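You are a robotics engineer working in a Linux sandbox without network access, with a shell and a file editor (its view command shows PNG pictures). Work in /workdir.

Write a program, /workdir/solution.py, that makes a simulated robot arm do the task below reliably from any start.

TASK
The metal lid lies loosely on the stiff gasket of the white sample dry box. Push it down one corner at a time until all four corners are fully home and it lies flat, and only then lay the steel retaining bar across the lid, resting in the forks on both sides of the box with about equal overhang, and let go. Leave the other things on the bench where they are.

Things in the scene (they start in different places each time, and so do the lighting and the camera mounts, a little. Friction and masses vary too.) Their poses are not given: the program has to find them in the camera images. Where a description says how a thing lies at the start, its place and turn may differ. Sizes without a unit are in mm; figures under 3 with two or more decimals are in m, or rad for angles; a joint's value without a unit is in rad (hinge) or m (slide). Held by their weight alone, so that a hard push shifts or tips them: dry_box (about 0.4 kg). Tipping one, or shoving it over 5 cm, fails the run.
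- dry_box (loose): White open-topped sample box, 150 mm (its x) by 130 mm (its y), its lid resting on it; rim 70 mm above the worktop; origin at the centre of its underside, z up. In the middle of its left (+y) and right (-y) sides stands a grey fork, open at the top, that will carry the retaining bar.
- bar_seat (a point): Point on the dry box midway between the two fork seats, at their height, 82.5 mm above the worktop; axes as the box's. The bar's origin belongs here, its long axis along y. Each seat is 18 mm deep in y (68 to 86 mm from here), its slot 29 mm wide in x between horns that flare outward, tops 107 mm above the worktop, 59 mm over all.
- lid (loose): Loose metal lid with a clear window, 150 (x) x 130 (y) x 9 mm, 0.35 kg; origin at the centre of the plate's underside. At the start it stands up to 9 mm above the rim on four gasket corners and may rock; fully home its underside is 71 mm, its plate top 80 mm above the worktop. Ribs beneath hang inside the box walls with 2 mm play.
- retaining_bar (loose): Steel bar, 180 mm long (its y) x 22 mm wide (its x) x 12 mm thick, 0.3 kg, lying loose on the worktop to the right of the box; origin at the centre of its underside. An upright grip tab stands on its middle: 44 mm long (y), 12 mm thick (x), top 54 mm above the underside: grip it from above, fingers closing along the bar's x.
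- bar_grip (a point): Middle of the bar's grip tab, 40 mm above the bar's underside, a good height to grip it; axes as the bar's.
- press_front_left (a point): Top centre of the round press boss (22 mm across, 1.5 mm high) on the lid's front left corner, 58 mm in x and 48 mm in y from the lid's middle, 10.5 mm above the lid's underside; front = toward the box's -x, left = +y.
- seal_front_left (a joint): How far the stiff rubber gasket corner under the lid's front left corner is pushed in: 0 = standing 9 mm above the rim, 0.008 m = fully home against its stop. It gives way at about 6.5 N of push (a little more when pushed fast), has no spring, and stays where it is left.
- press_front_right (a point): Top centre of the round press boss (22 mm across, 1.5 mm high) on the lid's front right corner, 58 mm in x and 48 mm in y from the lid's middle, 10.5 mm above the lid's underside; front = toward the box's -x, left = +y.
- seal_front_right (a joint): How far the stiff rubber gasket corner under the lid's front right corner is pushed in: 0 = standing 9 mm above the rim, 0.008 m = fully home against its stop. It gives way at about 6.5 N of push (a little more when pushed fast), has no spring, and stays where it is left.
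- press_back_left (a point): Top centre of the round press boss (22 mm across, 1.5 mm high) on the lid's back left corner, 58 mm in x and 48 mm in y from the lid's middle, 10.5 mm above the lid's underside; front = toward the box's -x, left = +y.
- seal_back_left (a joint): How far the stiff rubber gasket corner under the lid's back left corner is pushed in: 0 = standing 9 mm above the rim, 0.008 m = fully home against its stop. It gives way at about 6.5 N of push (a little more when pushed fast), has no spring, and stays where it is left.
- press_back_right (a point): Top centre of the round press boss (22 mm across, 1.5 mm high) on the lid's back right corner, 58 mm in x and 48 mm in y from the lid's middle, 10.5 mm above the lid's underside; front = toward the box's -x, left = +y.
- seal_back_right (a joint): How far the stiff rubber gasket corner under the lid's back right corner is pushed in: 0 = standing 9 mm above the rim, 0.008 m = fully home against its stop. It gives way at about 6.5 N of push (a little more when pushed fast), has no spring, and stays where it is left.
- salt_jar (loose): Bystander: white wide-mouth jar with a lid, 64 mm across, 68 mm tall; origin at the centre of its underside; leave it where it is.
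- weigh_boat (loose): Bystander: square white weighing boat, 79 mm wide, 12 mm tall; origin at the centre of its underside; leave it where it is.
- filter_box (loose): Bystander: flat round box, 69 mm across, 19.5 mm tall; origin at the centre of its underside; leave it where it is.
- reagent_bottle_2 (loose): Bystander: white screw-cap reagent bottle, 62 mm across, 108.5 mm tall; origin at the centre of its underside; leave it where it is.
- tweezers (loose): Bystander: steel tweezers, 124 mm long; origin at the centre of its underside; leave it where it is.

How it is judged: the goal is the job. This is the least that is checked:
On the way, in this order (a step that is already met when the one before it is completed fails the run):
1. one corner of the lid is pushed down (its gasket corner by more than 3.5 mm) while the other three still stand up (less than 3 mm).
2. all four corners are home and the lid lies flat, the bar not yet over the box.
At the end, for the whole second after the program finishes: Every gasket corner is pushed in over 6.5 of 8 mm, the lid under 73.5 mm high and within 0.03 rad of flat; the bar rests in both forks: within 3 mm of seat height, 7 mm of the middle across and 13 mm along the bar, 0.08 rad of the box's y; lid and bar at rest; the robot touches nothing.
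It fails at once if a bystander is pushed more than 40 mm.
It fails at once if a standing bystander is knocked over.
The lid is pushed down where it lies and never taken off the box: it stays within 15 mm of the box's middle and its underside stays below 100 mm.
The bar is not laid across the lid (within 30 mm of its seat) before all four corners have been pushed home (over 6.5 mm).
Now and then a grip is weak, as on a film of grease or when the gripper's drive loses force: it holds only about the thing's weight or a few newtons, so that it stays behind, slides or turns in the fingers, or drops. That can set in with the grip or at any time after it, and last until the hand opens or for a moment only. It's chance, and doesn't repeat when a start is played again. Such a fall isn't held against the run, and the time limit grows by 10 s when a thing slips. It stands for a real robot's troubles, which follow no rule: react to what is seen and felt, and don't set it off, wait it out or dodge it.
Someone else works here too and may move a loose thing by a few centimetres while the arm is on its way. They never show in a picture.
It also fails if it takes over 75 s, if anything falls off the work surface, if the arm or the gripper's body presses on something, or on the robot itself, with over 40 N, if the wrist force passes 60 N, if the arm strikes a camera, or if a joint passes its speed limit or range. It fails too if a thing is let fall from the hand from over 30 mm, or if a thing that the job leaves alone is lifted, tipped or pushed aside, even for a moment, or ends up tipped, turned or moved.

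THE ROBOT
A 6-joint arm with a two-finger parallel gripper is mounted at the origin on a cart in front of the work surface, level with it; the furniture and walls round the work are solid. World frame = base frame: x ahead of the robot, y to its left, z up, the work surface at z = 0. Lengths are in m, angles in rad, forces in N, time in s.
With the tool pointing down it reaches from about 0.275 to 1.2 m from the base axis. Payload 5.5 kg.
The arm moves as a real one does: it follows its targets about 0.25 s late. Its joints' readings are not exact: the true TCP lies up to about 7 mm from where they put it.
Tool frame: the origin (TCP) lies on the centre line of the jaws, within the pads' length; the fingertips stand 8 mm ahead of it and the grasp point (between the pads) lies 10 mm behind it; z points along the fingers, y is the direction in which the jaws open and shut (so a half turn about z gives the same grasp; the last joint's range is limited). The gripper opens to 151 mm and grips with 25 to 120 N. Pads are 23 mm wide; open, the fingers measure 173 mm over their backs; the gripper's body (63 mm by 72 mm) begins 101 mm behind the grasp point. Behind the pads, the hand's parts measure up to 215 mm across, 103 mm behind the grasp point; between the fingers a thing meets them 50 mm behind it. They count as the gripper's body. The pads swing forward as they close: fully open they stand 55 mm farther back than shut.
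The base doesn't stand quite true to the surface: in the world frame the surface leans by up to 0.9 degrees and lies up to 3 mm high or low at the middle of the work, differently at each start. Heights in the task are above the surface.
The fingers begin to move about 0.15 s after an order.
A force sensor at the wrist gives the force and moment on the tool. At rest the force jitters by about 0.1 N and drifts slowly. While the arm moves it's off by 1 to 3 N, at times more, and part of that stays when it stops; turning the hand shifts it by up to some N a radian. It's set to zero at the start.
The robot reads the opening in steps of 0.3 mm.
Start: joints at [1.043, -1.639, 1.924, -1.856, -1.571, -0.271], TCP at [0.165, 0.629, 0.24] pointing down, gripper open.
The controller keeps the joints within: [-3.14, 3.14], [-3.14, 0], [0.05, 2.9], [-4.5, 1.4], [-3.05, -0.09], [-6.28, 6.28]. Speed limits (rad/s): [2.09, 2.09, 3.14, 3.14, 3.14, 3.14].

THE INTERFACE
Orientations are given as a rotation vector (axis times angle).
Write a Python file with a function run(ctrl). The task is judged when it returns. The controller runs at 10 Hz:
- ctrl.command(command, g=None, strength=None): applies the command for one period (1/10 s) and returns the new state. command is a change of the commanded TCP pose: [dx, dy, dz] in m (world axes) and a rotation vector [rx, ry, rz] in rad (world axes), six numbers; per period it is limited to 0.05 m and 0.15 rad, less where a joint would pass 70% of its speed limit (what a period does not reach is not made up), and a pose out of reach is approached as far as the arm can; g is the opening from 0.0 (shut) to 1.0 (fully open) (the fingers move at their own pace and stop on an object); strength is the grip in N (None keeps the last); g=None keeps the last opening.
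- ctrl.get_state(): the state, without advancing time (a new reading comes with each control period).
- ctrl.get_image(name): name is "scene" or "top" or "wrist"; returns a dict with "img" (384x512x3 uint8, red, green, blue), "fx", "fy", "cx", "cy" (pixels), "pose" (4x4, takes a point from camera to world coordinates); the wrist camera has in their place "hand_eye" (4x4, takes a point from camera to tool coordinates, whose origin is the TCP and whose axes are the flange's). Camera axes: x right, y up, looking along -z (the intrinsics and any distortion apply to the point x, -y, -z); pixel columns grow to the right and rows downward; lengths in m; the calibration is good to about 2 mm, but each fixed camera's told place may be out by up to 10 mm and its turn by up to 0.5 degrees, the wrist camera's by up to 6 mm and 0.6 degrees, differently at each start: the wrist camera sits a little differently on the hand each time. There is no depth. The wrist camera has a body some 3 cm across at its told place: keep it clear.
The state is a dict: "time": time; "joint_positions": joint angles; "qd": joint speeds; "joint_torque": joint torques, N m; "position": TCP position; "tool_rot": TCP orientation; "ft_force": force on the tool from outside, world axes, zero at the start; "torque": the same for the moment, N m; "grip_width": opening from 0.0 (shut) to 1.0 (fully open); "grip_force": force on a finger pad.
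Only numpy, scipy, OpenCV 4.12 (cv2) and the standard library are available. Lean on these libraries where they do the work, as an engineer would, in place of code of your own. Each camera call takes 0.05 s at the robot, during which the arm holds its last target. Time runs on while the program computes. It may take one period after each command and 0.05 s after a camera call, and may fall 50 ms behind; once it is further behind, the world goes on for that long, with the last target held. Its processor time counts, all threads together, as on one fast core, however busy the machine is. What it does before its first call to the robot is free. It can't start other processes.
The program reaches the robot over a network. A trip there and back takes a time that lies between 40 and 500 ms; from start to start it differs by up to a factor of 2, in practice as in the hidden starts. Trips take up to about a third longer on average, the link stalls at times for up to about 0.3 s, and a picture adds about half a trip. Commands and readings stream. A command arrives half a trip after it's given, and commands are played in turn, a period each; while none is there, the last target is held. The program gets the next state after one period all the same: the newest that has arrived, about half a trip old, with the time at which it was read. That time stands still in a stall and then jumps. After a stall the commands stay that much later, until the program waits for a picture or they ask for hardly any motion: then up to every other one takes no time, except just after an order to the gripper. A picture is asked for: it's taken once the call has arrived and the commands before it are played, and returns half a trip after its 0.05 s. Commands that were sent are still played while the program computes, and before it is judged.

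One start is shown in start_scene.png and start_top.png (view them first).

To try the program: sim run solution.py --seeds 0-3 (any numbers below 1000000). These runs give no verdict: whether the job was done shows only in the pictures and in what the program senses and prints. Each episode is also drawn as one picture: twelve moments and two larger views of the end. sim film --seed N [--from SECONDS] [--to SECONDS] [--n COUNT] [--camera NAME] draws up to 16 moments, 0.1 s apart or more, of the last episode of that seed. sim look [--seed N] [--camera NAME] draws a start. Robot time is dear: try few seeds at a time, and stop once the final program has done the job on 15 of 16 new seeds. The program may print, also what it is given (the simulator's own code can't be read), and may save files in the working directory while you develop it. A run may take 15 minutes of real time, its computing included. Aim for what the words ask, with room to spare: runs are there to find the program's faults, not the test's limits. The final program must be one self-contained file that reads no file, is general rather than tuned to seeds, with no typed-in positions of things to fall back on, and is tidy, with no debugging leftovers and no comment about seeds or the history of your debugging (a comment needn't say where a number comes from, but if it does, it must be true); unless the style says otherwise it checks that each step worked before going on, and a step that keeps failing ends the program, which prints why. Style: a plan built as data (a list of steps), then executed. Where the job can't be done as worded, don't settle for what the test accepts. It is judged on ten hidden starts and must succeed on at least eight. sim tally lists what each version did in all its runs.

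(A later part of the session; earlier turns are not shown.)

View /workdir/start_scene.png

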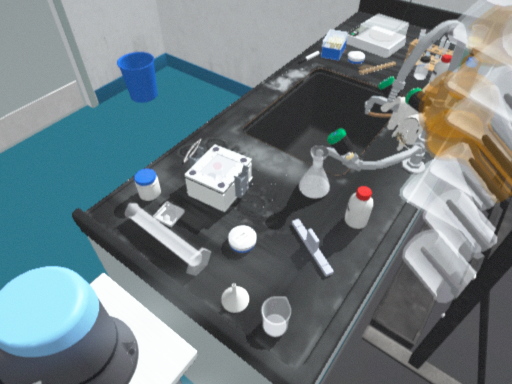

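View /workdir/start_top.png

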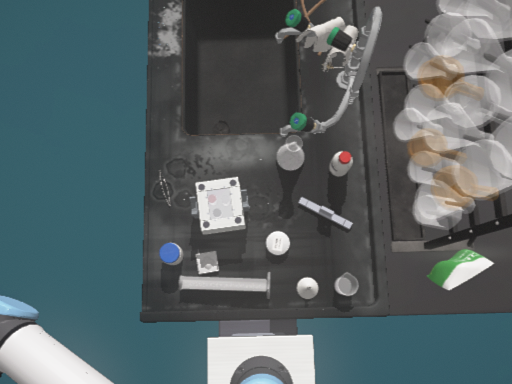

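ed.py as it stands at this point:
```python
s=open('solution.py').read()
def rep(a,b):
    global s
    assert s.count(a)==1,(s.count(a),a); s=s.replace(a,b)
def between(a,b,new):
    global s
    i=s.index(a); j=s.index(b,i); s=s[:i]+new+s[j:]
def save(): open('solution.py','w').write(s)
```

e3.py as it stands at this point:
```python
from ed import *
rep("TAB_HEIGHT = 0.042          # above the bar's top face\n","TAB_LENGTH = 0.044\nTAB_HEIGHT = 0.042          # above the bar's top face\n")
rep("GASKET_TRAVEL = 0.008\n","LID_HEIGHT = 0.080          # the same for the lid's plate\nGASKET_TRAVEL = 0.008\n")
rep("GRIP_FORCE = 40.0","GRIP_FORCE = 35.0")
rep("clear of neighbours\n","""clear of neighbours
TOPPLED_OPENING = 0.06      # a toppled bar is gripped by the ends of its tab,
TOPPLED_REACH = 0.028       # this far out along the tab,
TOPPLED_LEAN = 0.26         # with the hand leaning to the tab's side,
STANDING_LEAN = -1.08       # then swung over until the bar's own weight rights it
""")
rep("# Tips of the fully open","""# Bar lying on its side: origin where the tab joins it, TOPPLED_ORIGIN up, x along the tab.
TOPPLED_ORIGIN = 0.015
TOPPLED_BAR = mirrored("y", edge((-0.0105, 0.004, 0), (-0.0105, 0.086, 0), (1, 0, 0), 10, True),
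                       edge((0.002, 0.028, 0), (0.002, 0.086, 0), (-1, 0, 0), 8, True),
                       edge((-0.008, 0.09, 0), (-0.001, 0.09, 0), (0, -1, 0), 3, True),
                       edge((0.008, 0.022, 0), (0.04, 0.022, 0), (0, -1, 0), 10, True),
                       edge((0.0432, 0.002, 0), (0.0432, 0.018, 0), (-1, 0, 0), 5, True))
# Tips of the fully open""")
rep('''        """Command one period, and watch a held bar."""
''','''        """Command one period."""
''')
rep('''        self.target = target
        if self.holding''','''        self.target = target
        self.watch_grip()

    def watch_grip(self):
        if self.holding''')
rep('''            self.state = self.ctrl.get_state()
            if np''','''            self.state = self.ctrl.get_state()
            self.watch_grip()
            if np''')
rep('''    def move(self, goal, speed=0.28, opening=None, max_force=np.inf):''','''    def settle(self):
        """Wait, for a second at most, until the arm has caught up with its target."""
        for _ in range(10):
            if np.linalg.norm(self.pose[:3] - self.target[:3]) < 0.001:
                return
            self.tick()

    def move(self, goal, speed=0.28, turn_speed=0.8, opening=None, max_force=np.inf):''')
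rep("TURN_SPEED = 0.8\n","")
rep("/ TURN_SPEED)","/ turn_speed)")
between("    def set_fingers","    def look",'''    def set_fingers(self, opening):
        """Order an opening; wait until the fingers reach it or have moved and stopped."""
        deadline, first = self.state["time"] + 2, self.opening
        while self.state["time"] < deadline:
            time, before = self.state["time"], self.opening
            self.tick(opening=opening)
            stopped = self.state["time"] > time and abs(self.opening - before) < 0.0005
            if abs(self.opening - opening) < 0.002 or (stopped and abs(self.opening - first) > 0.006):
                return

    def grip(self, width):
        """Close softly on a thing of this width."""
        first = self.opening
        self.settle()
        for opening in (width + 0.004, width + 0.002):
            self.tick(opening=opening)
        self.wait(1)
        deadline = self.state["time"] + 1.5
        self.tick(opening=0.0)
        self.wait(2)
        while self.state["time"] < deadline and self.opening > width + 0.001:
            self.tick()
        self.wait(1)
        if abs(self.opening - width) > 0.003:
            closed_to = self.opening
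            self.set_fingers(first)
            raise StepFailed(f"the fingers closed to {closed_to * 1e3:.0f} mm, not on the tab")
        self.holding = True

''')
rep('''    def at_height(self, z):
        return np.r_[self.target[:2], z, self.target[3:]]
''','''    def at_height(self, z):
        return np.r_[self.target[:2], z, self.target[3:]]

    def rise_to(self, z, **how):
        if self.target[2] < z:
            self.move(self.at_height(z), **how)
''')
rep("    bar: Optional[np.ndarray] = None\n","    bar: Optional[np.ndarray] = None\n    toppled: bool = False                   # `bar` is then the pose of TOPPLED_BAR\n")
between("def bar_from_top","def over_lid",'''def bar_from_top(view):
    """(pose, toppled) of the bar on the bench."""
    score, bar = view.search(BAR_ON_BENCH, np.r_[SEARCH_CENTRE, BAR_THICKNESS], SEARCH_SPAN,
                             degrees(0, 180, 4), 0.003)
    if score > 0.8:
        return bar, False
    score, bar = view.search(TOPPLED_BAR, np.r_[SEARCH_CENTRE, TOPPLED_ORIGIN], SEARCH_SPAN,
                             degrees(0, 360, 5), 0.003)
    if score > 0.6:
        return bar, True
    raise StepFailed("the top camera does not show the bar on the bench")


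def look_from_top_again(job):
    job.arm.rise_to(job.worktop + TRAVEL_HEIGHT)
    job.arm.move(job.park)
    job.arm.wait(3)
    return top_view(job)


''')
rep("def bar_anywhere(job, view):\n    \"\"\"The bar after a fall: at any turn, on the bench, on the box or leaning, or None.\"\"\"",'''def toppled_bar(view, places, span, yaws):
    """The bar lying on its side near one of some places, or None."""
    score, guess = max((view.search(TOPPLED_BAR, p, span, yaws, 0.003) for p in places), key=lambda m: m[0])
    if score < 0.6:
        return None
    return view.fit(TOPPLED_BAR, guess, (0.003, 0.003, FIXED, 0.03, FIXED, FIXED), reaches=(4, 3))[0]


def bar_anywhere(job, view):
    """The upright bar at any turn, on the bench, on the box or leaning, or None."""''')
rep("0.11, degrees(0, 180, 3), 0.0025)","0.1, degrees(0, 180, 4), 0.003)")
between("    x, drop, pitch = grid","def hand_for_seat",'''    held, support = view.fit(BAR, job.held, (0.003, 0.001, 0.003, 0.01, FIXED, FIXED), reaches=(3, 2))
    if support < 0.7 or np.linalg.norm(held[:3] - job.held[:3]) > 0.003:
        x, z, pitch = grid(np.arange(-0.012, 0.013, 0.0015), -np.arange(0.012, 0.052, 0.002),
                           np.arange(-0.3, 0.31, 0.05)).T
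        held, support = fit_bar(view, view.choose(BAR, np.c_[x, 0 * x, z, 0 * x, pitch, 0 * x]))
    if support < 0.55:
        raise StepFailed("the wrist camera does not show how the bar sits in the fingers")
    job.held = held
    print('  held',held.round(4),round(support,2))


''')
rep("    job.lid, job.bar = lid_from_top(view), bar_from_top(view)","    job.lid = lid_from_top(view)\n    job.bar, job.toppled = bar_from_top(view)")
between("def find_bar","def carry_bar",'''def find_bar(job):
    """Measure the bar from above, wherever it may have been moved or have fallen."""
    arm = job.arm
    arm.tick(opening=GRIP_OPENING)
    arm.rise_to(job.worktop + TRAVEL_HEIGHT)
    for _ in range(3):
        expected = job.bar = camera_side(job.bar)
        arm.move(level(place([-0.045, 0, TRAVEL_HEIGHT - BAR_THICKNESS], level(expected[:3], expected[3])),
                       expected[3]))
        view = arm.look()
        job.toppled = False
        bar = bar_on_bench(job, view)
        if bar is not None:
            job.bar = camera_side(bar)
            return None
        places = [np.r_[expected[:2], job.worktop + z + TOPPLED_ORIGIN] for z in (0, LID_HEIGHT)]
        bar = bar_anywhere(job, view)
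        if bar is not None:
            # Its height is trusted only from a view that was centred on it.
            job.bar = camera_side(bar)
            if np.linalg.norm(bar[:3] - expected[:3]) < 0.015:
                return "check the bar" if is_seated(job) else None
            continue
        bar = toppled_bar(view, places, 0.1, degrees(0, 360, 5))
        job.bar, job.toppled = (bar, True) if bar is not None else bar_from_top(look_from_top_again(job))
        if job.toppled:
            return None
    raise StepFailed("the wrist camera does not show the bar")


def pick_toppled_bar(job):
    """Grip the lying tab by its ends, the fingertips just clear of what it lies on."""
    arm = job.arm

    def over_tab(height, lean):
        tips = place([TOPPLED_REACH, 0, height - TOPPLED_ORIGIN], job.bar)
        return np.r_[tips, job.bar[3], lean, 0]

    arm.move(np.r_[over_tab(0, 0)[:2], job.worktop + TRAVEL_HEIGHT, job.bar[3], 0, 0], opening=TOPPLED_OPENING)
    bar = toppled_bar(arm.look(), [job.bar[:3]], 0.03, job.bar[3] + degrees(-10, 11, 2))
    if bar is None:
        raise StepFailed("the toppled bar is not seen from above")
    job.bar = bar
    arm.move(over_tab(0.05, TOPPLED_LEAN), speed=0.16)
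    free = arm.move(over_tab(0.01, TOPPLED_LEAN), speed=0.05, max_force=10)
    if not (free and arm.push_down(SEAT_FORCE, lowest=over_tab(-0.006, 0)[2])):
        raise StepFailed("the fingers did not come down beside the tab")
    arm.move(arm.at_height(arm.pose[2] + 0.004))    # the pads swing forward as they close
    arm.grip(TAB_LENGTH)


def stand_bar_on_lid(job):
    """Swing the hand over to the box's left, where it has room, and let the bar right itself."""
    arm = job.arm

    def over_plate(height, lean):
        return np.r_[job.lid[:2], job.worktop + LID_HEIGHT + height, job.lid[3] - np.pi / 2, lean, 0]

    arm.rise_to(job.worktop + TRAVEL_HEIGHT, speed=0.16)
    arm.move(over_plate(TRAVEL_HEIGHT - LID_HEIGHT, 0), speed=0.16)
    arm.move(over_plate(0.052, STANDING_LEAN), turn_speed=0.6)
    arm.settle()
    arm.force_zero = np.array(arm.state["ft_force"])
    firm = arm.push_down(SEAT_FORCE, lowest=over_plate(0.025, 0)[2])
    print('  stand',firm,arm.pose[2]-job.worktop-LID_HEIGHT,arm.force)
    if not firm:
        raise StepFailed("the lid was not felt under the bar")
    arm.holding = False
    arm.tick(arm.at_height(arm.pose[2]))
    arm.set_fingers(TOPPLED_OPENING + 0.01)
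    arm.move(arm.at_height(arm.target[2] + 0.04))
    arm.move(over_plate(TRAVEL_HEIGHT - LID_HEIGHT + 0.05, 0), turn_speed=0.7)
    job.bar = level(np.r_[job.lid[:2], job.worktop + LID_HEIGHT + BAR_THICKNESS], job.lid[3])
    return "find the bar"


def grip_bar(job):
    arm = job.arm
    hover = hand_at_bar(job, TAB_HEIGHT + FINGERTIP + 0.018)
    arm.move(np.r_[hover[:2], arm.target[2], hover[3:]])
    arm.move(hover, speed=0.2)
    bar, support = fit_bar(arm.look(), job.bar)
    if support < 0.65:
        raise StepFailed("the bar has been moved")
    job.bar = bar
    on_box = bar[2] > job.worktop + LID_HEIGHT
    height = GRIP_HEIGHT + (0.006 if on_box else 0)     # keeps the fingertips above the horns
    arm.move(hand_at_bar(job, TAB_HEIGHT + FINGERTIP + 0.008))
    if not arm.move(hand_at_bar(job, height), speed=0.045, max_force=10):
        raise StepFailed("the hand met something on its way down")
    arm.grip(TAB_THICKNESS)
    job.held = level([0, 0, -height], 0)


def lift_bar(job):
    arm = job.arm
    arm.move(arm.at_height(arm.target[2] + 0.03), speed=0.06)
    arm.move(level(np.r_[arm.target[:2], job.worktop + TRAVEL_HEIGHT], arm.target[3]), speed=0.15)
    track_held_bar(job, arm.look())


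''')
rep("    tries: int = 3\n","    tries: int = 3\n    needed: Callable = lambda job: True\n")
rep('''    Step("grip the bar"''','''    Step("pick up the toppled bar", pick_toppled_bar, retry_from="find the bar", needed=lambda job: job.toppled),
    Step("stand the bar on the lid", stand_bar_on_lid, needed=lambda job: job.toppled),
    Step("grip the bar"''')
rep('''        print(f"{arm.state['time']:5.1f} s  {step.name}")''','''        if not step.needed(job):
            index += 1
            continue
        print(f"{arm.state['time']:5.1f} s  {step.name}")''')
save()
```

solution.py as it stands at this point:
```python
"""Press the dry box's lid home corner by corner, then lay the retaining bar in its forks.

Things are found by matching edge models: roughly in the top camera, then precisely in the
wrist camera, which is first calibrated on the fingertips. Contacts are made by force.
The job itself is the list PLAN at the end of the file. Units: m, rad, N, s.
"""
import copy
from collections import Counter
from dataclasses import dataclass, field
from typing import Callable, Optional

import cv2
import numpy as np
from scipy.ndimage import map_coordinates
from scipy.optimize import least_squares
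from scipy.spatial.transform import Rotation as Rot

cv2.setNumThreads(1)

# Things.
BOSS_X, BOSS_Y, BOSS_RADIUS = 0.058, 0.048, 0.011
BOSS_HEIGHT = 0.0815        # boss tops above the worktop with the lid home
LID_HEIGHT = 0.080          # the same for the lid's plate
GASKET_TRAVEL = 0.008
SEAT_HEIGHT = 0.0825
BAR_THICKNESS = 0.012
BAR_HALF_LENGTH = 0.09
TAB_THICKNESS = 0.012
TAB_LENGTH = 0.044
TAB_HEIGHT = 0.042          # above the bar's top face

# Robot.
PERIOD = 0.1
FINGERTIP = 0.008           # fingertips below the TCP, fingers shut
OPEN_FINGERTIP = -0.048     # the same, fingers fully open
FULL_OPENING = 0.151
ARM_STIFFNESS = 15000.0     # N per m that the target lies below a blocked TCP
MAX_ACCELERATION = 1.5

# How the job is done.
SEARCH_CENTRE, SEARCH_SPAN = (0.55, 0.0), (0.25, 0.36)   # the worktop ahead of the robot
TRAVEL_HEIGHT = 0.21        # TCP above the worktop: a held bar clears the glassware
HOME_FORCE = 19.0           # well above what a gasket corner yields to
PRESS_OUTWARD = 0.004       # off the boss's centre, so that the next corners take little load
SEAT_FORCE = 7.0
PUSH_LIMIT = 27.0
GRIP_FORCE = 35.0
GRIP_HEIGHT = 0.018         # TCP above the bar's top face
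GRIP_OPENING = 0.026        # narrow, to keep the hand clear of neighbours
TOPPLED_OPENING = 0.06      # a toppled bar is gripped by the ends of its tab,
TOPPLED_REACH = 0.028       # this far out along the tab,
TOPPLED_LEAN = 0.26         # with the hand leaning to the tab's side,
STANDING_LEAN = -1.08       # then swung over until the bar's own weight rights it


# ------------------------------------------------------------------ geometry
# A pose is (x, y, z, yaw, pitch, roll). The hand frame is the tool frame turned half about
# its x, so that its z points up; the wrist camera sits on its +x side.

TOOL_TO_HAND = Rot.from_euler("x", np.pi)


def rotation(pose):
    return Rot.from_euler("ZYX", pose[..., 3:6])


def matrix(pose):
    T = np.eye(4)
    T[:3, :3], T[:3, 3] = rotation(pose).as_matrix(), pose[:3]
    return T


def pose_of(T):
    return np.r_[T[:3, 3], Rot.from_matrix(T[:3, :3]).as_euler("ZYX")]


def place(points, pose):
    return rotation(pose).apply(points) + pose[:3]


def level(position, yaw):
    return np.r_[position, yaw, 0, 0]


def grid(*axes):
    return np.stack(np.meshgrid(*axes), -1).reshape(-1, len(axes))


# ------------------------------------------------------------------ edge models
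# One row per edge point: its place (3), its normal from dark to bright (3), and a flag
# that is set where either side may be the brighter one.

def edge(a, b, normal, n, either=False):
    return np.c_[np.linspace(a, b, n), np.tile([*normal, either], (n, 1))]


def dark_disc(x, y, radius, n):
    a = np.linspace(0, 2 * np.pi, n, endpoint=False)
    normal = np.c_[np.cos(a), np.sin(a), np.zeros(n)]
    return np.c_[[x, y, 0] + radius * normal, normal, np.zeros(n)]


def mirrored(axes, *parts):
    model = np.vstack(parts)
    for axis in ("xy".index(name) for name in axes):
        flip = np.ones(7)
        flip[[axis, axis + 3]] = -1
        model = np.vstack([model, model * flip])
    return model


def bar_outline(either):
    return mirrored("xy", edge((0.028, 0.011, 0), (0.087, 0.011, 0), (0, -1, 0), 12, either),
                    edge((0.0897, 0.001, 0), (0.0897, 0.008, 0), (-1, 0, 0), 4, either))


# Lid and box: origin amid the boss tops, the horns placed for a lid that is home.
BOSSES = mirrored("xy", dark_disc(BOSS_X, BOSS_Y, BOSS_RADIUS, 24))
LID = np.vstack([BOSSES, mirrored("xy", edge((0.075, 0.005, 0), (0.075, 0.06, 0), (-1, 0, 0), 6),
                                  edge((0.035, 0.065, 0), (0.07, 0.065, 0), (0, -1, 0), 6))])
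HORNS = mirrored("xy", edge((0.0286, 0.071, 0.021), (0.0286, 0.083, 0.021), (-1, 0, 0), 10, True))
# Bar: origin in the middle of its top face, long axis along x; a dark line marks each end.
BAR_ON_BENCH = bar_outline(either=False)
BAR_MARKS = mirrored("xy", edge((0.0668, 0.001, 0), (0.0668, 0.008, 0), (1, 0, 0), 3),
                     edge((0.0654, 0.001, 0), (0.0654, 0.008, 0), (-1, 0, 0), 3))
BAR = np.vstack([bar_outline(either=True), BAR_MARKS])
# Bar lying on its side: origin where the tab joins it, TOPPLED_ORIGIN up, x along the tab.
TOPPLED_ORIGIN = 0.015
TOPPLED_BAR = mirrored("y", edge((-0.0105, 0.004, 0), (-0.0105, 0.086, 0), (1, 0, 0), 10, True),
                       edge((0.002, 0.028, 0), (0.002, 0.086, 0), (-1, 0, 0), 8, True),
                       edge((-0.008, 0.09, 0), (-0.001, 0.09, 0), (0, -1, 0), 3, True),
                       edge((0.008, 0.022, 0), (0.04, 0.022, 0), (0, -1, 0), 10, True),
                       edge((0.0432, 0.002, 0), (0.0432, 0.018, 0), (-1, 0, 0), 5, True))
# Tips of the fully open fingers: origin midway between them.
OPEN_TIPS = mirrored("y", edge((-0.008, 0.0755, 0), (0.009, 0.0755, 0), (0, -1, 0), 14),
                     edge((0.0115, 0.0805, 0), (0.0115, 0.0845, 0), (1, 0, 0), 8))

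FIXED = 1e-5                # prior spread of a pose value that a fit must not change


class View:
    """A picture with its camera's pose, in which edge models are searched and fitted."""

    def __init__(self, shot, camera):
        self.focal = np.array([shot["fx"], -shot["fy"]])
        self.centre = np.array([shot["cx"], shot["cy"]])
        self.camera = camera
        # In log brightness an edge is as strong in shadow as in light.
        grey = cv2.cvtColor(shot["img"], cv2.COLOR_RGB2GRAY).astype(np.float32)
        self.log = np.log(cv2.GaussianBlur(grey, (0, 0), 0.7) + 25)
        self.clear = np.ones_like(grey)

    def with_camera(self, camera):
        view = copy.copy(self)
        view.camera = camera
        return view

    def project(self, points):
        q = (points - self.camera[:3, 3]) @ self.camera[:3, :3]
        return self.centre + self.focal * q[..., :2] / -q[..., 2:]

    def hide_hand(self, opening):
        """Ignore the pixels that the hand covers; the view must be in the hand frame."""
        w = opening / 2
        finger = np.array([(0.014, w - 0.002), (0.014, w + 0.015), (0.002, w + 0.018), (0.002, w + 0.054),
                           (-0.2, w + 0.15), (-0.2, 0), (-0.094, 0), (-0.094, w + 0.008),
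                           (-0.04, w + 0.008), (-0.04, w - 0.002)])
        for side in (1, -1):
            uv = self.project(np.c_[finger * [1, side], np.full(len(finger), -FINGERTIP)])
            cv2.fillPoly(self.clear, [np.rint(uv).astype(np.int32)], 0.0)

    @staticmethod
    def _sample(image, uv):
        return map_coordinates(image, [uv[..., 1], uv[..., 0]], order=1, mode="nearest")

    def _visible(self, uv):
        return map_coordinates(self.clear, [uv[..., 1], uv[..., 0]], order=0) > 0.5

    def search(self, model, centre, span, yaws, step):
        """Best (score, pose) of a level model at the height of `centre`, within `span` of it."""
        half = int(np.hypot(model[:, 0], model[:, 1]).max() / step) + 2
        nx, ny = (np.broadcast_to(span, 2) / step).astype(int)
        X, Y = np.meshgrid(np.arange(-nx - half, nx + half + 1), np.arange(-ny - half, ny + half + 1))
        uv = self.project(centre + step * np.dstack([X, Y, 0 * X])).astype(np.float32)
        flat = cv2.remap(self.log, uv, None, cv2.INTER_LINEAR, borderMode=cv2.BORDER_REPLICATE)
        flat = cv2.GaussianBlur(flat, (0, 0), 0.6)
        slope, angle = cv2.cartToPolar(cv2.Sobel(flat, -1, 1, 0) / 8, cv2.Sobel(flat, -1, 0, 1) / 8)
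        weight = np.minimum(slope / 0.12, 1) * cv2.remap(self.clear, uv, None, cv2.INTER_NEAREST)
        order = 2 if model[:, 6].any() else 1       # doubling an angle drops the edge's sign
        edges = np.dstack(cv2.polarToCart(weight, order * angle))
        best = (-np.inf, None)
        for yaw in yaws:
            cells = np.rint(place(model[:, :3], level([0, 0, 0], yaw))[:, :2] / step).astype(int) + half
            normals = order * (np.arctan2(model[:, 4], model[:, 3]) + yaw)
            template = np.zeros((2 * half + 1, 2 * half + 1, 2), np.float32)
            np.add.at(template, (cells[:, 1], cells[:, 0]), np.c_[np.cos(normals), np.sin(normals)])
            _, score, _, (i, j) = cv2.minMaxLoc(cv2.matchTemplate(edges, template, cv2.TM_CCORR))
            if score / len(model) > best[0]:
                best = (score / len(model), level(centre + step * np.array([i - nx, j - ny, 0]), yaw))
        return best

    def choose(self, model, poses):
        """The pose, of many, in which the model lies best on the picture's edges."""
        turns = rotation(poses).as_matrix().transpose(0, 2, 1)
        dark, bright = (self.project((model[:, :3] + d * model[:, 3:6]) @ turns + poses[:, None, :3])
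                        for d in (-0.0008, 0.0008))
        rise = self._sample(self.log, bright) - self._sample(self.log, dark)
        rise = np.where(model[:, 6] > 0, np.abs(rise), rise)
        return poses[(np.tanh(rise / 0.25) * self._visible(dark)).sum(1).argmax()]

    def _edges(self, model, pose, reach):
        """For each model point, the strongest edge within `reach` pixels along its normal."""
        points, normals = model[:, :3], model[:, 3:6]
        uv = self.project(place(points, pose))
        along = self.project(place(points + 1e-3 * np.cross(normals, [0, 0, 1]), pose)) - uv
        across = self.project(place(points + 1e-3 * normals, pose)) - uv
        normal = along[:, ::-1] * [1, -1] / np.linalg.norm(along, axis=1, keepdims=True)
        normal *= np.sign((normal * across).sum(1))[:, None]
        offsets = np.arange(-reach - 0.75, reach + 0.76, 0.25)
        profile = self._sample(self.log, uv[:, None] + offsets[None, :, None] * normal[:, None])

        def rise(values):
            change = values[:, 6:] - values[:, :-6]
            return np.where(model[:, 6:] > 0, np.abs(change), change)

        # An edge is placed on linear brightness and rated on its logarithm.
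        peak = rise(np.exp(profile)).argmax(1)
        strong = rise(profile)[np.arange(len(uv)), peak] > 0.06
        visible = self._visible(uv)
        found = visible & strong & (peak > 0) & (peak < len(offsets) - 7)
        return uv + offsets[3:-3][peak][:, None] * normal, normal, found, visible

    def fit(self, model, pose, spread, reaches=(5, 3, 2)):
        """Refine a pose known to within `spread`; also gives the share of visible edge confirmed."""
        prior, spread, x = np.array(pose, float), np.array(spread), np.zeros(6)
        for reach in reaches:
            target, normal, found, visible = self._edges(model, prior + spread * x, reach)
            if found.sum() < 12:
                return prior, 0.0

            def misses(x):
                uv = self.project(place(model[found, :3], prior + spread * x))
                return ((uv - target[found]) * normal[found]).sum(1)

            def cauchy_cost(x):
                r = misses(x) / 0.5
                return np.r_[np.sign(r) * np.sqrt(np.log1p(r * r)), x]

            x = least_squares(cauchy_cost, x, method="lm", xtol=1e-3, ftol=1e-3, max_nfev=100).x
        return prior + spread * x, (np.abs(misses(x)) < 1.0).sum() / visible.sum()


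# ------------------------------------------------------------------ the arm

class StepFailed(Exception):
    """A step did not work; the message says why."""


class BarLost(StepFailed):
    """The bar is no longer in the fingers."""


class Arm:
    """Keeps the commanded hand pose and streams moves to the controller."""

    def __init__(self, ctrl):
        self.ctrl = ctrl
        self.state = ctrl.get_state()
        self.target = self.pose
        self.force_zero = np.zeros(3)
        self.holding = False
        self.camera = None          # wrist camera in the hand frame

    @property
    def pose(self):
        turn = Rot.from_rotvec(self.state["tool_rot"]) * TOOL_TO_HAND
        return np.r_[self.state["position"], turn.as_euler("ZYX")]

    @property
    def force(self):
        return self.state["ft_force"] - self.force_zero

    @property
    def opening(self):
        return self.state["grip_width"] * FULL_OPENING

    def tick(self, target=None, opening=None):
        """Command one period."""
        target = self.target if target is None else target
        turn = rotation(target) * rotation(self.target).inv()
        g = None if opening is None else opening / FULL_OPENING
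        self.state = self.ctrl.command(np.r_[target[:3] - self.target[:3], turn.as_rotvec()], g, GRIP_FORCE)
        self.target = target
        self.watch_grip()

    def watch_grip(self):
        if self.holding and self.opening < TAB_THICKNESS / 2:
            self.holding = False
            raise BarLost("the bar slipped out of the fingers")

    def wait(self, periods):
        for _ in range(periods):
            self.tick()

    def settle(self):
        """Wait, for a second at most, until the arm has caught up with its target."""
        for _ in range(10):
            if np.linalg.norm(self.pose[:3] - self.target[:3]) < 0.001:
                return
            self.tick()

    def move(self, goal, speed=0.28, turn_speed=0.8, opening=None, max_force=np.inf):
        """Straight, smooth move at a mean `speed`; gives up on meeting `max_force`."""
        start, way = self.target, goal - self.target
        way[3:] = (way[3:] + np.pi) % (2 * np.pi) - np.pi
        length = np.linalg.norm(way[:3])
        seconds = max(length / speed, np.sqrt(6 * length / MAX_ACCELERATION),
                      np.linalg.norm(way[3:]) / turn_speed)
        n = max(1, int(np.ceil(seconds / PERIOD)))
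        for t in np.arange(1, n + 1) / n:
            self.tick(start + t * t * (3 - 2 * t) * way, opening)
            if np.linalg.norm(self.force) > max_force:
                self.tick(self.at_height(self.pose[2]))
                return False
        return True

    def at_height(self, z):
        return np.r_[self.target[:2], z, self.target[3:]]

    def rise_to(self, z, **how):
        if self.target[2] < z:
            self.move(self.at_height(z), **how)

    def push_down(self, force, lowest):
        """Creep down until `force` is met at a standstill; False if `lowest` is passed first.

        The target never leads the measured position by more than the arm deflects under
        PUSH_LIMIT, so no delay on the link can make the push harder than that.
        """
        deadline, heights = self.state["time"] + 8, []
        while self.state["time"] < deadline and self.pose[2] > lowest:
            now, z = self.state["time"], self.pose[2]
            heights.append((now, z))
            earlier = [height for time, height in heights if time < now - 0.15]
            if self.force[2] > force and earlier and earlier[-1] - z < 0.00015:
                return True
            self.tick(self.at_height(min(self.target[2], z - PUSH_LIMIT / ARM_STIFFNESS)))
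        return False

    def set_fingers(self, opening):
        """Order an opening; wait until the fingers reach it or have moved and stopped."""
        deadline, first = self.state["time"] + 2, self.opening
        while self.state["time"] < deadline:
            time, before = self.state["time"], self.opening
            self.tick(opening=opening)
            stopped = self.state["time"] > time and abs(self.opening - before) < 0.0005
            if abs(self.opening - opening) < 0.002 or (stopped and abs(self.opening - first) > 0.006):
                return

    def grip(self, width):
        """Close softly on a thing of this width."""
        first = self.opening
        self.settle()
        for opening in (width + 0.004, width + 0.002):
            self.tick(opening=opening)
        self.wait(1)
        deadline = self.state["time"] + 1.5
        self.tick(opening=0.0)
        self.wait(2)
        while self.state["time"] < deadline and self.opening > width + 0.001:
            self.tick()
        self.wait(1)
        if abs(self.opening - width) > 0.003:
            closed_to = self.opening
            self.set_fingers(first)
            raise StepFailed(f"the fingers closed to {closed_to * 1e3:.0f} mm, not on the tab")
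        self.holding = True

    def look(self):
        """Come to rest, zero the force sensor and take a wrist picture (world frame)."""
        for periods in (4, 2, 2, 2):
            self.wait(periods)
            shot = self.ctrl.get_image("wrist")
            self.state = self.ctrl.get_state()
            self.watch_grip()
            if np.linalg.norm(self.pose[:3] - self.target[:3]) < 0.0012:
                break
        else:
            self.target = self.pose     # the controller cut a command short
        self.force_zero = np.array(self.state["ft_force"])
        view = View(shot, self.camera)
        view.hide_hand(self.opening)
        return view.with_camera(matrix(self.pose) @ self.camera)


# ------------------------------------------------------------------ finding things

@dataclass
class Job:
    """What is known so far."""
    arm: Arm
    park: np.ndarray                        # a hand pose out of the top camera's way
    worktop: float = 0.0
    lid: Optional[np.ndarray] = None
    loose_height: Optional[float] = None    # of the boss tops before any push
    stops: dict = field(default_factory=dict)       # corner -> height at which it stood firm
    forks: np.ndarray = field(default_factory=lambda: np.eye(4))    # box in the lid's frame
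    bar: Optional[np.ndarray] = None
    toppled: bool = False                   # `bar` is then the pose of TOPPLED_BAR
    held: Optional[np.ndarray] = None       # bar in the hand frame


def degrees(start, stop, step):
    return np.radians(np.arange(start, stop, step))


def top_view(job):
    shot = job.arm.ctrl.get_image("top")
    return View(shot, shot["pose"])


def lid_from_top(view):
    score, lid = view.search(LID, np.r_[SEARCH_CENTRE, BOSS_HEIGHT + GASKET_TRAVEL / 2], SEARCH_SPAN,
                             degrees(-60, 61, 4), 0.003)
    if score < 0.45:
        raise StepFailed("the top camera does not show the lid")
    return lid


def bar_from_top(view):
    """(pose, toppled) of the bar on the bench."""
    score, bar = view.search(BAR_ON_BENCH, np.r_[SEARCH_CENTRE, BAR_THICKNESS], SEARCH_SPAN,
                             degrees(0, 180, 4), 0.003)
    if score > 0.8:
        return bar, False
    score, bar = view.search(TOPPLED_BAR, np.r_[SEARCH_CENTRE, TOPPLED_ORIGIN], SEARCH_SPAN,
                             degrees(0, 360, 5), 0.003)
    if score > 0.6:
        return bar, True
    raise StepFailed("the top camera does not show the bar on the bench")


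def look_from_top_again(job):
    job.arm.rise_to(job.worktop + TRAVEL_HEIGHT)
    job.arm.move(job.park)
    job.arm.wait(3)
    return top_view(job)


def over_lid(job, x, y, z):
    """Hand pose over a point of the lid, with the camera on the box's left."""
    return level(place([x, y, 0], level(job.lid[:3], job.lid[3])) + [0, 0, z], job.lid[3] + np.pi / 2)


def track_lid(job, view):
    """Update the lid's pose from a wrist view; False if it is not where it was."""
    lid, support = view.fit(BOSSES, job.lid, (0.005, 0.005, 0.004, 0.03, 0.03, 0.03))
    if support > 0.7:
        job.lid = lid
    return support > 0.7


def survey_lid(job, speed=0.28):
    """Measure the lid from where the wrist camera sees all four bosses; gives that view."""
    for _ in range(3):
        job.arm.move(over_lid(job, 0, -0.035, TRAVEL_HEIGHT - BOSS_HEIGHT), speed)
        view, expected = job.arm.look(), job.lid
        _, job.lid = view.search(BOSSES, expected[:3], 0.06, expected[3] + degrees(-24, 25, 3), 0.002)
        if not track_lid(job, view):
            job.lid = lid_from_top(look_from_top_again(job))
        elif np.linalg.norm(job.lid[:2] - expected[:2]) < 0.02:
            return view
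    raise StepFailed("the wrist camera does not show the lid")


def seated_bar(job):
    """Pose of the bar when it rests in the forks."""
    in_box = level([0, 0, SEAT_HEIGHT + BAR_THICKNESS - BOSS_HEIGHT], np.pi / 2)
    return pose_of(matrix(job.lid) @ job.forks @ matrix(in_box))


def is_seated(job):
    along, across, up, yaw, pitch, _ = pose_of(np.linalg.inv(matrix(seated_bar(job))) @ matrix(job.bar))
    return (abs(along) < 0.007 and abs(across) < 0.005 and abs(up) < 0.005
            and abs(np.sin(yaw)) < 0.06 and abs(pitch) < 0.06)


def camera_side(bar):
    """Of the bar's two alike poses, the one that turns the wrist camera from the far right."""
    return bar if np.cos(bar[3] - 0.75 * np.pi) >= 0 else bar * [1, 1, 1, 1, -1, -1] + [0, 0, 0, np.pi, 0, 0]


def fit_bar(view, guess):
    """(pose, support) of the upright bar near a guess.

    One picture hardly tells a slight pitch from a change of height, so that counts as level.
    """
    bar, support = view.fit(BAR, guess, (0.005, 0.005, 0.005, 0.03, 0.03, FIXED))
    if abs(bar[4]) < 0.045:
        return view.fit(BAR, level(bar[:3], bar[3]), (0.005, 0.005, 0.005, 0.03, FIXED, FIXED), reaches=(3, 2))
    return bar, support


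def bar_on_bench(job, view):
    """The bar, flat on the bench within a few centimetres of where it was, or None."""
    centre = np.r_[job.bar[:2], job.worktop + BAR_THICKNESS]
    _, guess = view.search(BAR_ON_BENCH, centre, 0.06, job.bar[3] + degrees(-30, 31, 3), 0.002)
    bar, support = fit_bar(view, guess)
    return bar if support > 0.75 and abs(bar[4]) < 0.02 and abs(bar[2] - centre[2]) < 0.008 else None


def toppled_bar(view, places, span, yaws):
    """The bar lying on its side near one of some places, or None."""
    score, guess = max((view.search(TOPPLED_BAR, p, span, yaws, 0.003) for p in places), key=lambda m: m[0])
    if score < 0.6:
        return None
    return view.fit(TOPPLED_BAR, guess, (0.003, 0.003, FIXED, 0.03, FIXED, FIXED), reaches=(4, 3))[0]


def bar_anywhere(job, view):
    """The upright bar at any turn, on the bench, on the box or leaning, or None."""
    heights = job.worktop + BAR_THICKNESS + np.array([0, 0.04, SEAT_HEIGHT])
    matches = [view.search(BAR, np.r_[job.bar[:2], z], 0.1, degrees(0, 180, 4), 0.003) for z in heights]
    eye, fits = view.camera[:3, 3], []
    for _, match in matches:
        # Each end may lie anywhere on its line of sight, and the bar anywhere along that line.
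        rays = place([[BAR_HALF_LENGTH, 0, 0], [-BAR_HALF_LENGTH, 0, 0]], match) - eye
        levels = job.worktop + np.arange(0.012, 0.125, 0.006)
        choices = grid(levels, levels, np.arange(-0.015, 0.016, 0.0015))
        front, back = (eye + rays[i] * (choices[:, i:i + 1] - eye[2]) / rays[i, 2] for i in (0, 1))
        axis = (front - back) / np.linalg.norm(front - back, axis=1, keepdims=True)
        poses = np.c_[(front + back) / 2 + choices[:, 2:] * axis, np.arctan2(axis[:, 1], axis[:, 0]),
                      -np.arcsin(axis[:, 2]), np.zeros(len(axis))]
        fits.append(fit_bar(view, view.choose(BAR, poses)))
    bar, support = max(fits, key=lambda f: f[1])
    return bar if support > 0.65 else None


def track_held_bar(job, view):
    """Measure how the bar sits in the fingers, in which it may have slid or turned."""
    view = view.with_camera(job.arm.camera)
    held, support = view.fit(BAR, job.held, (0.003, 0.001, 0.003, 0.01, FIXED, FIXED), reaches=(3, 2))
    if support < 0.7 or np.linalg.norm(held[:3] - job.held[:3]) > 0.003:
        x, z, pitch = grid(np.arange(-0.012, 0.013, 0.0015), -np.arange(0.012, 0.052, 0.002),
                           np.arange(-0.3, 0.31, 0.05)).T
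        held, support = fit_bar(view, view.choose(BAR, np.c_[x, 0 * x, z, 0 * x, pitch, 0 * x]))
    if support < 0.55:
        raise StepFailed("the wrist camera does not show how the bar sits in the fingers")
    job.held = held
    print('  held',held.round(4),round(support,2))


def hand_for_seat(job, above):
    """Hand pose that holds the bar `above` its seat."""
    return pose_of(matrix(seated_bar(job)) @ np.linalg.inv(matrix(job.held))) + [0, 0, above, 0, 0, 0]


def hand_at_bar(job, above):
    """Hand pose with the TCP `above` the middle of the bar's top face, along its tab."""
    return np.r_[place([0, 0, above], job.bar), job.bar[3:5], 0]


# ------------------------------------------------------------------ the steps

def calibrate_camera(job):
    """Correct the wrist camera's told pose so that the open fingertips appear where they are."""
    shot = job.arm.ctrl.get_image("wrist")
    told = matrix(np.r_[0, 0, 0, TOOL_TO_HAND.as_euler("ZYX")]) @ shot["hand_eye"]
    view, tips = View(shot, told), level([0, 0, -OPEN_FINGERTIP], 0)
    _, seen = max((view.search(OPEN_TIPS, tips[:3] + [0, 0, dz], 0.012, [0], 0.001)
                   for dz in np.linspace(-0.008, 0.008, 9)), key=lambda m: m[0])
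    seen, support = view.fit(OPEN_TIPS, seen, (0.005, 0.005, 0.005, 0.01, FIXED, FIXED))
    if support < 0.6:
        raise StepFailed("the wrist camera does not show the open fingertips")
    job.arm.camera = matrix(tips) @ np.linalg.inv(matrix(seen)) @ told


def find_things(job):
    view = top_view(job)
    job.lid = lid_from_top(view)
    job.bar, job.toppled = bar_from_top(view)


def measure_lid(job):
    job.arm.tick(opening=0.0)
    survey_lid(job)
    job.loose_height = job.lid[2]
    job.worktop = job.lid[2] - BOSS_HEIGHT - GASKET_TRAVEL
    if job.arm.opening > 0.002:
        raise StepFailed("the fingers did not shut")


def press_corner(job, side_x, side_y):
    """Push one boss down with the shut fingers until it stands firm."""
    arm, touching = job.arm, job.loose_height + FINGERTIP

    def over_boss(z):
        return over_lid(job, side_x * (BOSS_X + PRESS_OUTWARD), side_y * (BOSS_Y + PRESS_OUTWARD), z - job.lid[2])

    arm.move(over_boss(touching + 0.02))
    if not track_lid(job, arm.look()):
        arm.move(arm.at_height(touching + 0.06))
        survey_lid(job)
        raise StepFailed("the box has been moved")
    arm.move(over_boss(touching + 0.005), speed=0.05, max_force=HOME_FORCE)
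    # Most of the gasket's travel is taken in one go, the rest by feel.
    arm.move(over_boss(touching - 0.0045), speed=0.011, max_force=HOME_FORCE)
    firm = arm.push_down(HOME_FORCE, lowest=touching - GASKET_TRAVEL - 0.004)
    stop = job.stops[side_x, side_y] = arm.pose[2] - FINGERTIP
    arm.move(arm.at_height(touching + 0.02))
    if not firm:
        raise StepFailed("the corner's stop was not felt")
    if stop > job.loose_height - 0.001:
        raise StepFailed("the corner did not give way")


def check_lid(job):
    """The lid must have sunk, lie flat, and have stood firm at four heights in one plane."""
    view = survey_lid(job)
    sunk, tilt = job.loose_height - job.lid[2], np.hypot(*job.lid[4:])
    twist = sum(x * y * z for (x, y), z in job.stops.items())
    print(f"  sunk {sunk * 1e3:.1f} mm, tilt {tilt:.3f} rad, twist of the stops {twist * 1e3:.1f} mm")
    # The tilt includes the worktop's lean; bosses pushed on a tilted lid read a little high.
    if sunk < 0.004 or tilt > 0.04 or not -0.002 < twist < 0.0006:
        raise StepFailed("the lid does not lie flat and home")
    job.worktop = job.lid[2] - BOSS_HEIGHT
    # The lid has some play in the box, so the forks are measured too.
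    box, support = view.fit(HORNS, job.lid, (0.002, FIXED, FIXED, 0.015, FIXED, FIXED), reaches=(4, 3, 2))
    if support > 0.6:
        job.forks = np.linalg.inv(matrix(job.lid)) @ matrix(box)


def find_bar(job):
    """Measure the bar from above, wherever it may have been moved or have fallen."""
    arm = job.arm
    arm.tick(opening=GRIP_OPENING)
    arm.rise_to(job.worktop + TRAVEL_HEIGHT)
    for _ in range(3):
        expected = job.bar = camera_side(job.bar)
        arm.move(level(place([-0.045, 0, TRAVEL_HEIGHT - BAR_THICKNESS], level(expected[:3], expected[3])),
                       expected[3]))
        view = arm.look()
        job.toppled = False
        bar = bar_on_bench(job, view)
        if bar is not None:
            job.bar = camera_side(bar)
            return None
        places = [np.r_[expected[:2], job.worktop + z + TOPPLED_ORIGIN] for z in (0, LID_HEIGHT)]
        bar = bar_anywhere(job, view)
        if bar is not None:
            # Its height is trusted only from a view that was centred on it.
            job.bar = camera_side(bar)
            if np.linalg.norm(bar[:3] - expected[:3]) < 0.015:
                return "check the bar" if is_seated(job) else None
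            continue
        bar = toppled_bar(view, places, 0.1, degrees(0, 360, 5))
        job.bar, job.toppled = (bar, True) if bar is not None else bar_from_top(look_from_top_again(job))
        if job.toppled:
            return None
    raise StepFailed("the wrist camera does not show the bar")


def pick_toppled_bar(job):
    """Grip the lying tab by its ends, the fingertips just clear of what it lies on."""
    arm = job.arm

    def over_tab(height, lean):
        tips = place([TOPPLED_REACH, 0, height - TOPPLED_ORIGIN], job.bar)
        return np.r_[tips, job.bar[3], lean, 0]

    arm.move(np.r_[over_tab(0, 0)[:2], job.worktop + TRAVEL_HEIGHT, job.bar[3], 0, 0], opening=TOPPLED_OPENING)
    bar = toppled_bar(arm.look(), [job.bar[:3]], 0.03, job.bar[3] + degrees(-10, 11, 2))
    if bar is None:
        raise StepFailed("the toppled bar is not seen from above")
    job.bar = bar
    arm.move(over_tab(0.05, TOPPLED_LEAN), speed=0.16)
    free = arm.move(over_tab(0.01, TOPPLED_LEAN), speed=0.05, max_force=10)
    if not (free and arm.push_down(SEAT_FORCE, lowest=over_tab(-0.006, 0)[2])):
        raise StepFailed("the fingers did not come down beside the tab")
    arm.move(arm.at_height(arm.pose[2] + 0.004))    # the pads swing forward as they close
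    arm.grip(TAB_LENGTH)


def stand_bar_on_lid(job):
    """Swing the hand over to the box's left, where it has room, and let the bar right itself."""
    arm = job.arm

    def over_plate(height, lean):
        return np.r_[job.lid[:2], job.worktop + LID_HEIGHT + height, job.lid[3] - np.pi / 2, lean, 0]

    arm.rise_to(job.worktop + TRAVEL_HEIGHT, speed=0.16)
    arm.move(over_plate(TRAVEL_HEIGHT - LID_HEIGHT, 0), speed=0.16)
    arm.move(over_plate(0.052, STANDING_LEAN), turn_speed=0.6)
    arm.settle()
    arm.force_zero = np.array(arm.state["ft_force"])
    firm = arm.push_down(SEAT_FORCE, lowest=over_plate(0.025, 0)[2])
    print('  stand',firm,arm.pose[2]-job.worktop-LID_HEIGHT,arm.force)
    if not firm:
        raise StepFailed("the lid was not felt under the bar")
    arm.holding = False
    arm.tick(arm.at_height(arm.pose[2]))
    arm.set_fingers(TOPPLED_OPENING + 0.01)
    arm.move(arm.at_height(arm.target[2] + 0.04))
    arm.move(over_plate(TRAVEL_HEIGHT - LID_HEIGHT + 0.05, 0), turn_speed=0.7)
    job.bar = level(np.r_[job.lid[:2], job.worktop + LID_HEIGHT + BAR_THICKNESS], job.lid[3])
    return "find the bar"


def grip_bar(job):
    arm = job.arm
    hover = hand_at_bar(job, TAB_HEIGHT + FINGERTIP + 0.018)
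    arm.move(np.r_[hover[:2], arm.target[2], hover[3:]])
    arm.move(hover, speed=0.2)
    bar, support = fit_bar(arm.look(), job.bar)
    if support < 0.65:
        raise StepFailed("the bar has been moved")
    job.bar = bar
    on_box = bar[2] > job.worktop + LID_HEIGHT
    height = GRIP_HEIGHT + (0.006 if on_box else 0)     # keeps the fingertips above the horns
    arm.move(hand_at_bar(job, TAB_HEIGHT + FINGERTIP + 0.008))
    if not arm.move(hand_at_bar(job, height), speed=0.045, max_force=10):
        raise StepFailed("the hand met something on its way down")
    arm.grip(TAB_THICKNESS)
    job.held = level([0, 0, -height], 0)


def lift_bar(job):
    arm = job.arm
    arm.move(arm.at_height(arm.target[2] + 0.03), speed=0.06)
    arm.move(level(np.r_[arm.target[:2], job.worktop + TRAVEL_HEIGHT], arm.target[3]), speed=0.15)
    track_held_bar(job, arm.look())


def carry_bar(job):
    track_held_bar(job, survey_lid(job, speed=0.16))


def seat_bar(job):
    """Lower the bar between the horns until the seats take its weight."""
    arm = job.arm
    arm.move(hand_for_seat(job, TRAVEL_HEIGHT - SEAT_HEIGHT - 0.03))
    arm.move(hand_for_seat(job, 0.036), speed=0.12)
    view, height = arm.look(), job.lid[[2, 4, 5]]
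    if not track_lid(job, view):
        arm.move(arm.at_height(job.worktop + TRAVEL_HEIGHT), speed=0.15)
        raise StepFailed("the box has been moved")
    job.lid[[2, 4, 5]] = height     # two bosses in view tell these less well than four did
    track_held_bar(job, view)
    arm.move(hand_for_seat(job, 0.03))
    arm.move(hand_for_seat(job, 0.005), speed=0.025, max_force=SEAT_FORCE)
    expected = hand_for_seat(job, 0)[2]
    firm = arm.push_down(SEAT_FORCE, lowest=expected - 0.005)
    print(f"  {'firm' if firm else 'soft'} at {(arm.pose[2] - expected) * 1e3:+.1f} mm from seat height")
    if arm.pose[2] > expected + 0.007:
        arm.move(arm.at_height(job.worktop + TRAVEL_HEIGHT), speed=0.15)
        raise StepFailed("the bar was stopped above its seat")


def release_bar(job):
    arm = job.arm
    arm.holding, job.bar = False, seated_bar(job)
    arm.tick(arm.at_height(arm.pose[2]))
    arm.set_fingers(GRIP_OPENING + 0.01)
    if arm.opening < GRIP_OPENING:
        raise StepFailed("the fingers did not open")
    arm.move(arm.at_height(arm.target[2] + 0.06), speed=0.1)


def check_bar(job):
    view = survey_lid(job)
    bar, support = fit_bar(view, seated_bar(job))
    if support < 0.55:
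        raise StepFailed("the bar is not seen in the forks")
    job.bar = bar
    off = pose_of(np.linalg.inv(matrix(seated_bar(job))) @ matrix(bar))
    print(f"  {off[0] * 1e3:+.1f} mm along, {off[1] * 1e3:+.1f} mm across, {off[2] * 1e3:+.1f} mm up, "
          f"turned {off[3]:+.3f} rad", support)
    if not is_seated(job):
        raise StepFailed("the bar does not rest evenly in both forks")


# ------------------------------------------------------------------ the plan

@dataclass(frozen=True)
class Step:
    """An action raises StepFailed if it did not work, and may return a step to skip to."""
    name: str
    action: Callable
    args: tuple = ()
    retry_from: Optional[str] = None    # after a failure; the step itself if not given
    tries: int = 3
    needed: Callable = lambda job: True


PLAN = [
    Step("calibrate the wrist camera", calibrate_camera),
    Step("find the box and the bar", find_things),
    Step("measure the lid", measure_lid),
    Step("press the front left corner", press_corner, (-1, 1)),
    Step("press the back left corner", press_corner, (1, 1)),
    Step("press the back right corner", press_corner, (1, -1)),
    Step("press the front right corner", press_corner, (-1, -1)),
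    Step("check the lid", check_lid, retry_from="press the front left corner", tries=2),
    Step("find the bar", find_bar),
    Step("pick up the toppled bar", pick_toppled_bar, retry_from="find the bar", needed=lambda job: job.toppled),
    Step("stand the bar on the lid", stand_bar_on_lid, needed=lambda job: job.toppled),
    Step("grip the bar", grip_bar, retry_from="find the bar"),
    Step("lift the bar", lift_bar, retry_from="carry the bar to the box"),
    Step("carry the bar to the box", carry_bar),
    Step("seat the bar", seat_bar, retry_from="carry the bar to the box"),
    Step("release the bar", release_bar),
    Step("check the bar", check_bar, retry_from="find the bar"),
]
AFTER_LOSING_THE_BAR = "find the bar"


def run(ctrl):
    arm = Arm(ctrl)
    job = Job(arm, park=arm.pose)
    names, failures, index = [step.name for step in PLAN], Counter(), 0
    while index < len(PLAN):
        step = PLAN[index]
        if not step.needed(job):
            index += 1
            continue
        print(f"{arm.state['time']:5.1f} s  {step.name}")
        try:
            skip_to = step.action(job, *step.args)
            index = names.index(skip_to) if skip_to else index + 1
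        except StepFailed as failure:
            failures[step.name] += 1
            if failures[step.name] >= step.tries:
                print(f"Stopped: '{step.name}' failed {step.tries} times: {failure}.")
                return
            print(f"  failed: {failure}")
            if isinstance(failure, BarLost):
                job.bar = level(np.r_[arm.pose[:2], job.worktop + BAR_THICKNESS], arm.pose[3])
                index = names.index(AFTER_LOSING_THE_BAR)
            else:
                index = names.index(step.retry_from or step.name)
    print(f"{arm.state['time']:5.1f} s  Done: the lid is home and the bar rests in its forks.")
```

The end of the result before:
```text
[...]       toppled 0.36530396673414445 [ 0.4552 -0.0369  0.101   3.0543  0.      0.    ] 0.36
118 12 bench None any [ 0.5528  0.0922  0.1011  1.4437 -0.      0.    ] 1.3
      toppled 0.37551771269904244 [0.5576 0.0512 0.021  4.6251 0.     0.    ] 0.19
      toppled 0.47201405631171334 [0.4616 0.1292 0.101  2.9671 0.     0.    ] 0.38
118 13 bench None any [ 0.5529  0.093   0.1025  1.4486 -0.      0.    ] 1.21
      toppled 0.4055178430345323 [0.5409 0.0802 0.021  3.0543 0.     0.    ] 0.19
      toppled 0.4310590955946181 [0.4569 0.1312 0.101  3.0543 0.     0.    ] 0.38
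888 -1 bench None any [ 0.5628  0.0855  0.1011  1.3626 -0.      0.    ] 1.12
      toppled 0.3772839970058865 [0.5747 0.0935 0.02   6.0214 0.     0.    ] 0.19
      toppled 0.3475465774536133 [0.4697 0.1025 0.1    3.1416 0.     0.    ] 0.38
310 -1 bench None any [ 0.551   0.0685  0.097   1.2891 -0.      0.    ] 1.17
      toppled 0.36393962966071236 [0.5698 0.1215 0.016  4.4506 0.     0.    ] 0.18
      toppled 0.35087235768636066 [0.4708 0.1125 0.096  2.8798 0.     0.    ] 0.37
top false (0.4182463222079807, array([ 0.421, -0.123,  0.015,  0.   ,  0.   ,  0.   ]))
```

```bash
cd /workdir; cat > e4.py <<'E'
from ed import *
rep("    if score > 0.8:\n","    if score > 0.9:\n")
rep("    if score < 0.6:\n        return None","    if score < 0.62:\n        return None")
rep("centre[2]) < 0.008","centre[2]) < 0.012")
between("        places = [np.r_[expected","    raise StepFailed(\"the wrist camera does not show the bar\")",'''        places = [np.r_[expected[:2], job.worktop + z + TOPPLED_ORIGIN] for z in (0, LID_HEIGHT)]
        bar = toppled_bar(view, places, 0.1, degrees(0, 360, 5))
        if bar is not None:
            job.bar, job.toppled = bar, True
            return None
        bar = bar_anywhere(job, view)
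        if bar is None:
            job.bar = bar_from_top(look_from_top_again(job))
            continue
        job.bar = camera_side(bar)
        if np.linalg.norm(bar[:3] - expected[:3]) < 0.02:      # only a centred view tells its height well
            return "check the bar" if is_seated(job) else None
''')
between("def bar_from_top","def look_from_top_again",'''def bar_from_top(view):
    """The bar on the bench, upright or on its side, as a pose with x along it."""
    score, bar = view.search(BAR_ON_BENCH, np.r_[SEARCH_CENTRE, BAR_THICKNESS], SEARCH_SPAN,
                             degrees(0, 180, 4), 0.003)
    if score > 0.9:
        return bar
    side_score, side = view.search(TOPPLED_BAR, np.r_[SEARCH_CENTRE, TOPPLED_ORIGIN], SEARCH_SPAN,
                                   degrees(0, 360, 5), 0.003)
    if side_score > 0.6:
        return level(side[:3], side[3] + np.pi / 2)
    if score > 0.75:
        return bar
    raise StepFailed("the top camera does not show the bar on the bench")


''')
rep("    job.lid = lid_from_top(view)\n    job.bar, job.toppled = bar_from_top(view)","    job.lid, job.bar = lid_from_top(view), bar_from_top(view)")
rep("over_tab(0.01, TOPPLED_LEAN)","over_tab(0.013, TOPPLED_LEAN)")
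rep("over_tab(-0.006, 0)","over_tab(-0.008, 0)")
rep("over_plate(0.052,","over_plate(0.049,")
rep('''    arm.move(arm.at_height(arm.target[2] + 0.04))
    arm.move(over_plate(TRAVEL_HEIGHT - LID_HEIGHT + 0.05, 0), turn_speed=0.7)
''','''    arm.rise_to(job.worktop + TRAVEL_HEIGHT)
''')
save()
E
python3 e4.py
cat > knock.py <<'E'

_K={}
def _knock(job):
    if _K: return
    _K[1]=1; a=job.arm; b=level(job.bar[:3],job.bar[3]); P=lambda y,z: level(place([0,SIDE*y,z],b),b[3])
    a.move(P(-.026,.09),opening=0.); a.move(P(-.026,.042),speed=.1); a.move(P(.03,.040),speed=.08); a.move(P(.03,.15)); return "find the bar"
PLAN.insert(9,Step("knock",_knock))
E
(cat solution.py knock.py; echo SIDE=1; cat rec.py) > ka.py; (cat solution.py knock.py; echo SIDE=-1; cat rec.py) > kb.py
sim run ka.py --seeds 15 > a.log & sim run kb.py --seeds 18 > b.log; wait; cat a.log b.log
```

```text
seed 15: stopped at 43.46 s: the force at the wrist passed 60 N (43.46 s, 0.75 s of it while the program computed)
  peaks (forces smoothed over 0.04 s; joint_speed as a share of its limit): {'wrist_N': 60.09, 'joint_speed': 0.41}
  printed:
      0.0 s  calibrate the wrist camera
      0.0 s  find the box and the bar
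      0.0 s  measure the lid
      4.1 s  press the front left corner
      9.2 s  press the back left corner
     14.1 s  press the back right corner
     19.4 s  press the front right corner
     24.6 s  check the lid
      sunk 7.8 mm, tilt 0.004 rad, twist of the stops -0.9 mm
     26.4 s  find the bar
     29.5 s  knock
     32.2 s  find the bar
     34.0 s  knock
     34.0 s  pick up the toppled bar
    rec 791
seed 15 drawn, picture: /workdir/pics/film_16_15.png
1 run
seed 18: stopped at 35.89 s: the arm or the gripper's body pressed on something with over 40 N (gripper body on iodine_flask_1_c8) (35.89 s, 0.68 s of it while the program computed)
  peaks (forces smoothed over 0.04 s; joint_speed as a share of its limit): {'wrist_N': 41.19, 'joint_speed': 0.41}; upsets: ['retaining_bar was moved 35 mm at 16.3 s']
  printed:
      0.0 s  calibrate the wrist camera
      0.0 s  find the box and the bar
      0.0 s  measure the lid
      4.4 s  press the front left corner
      9.7 s  press the back left corner
     14.4 s  press the back right corner
     19.3 s  press the front right corner
     24.6 s  check the lid
      sunk 6.9 mm, tilt 0.017 rad, twist of the stops -1.1 mm
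     25.9 s  find the bar
     28.1 s  knock
     30.8 s  find the bar
     32.5 s  knock
     32.5 s  grip the bar
    rec 690
seed 18 drawn, picture: /workdir/pics/film_15_18.png
1 run
```

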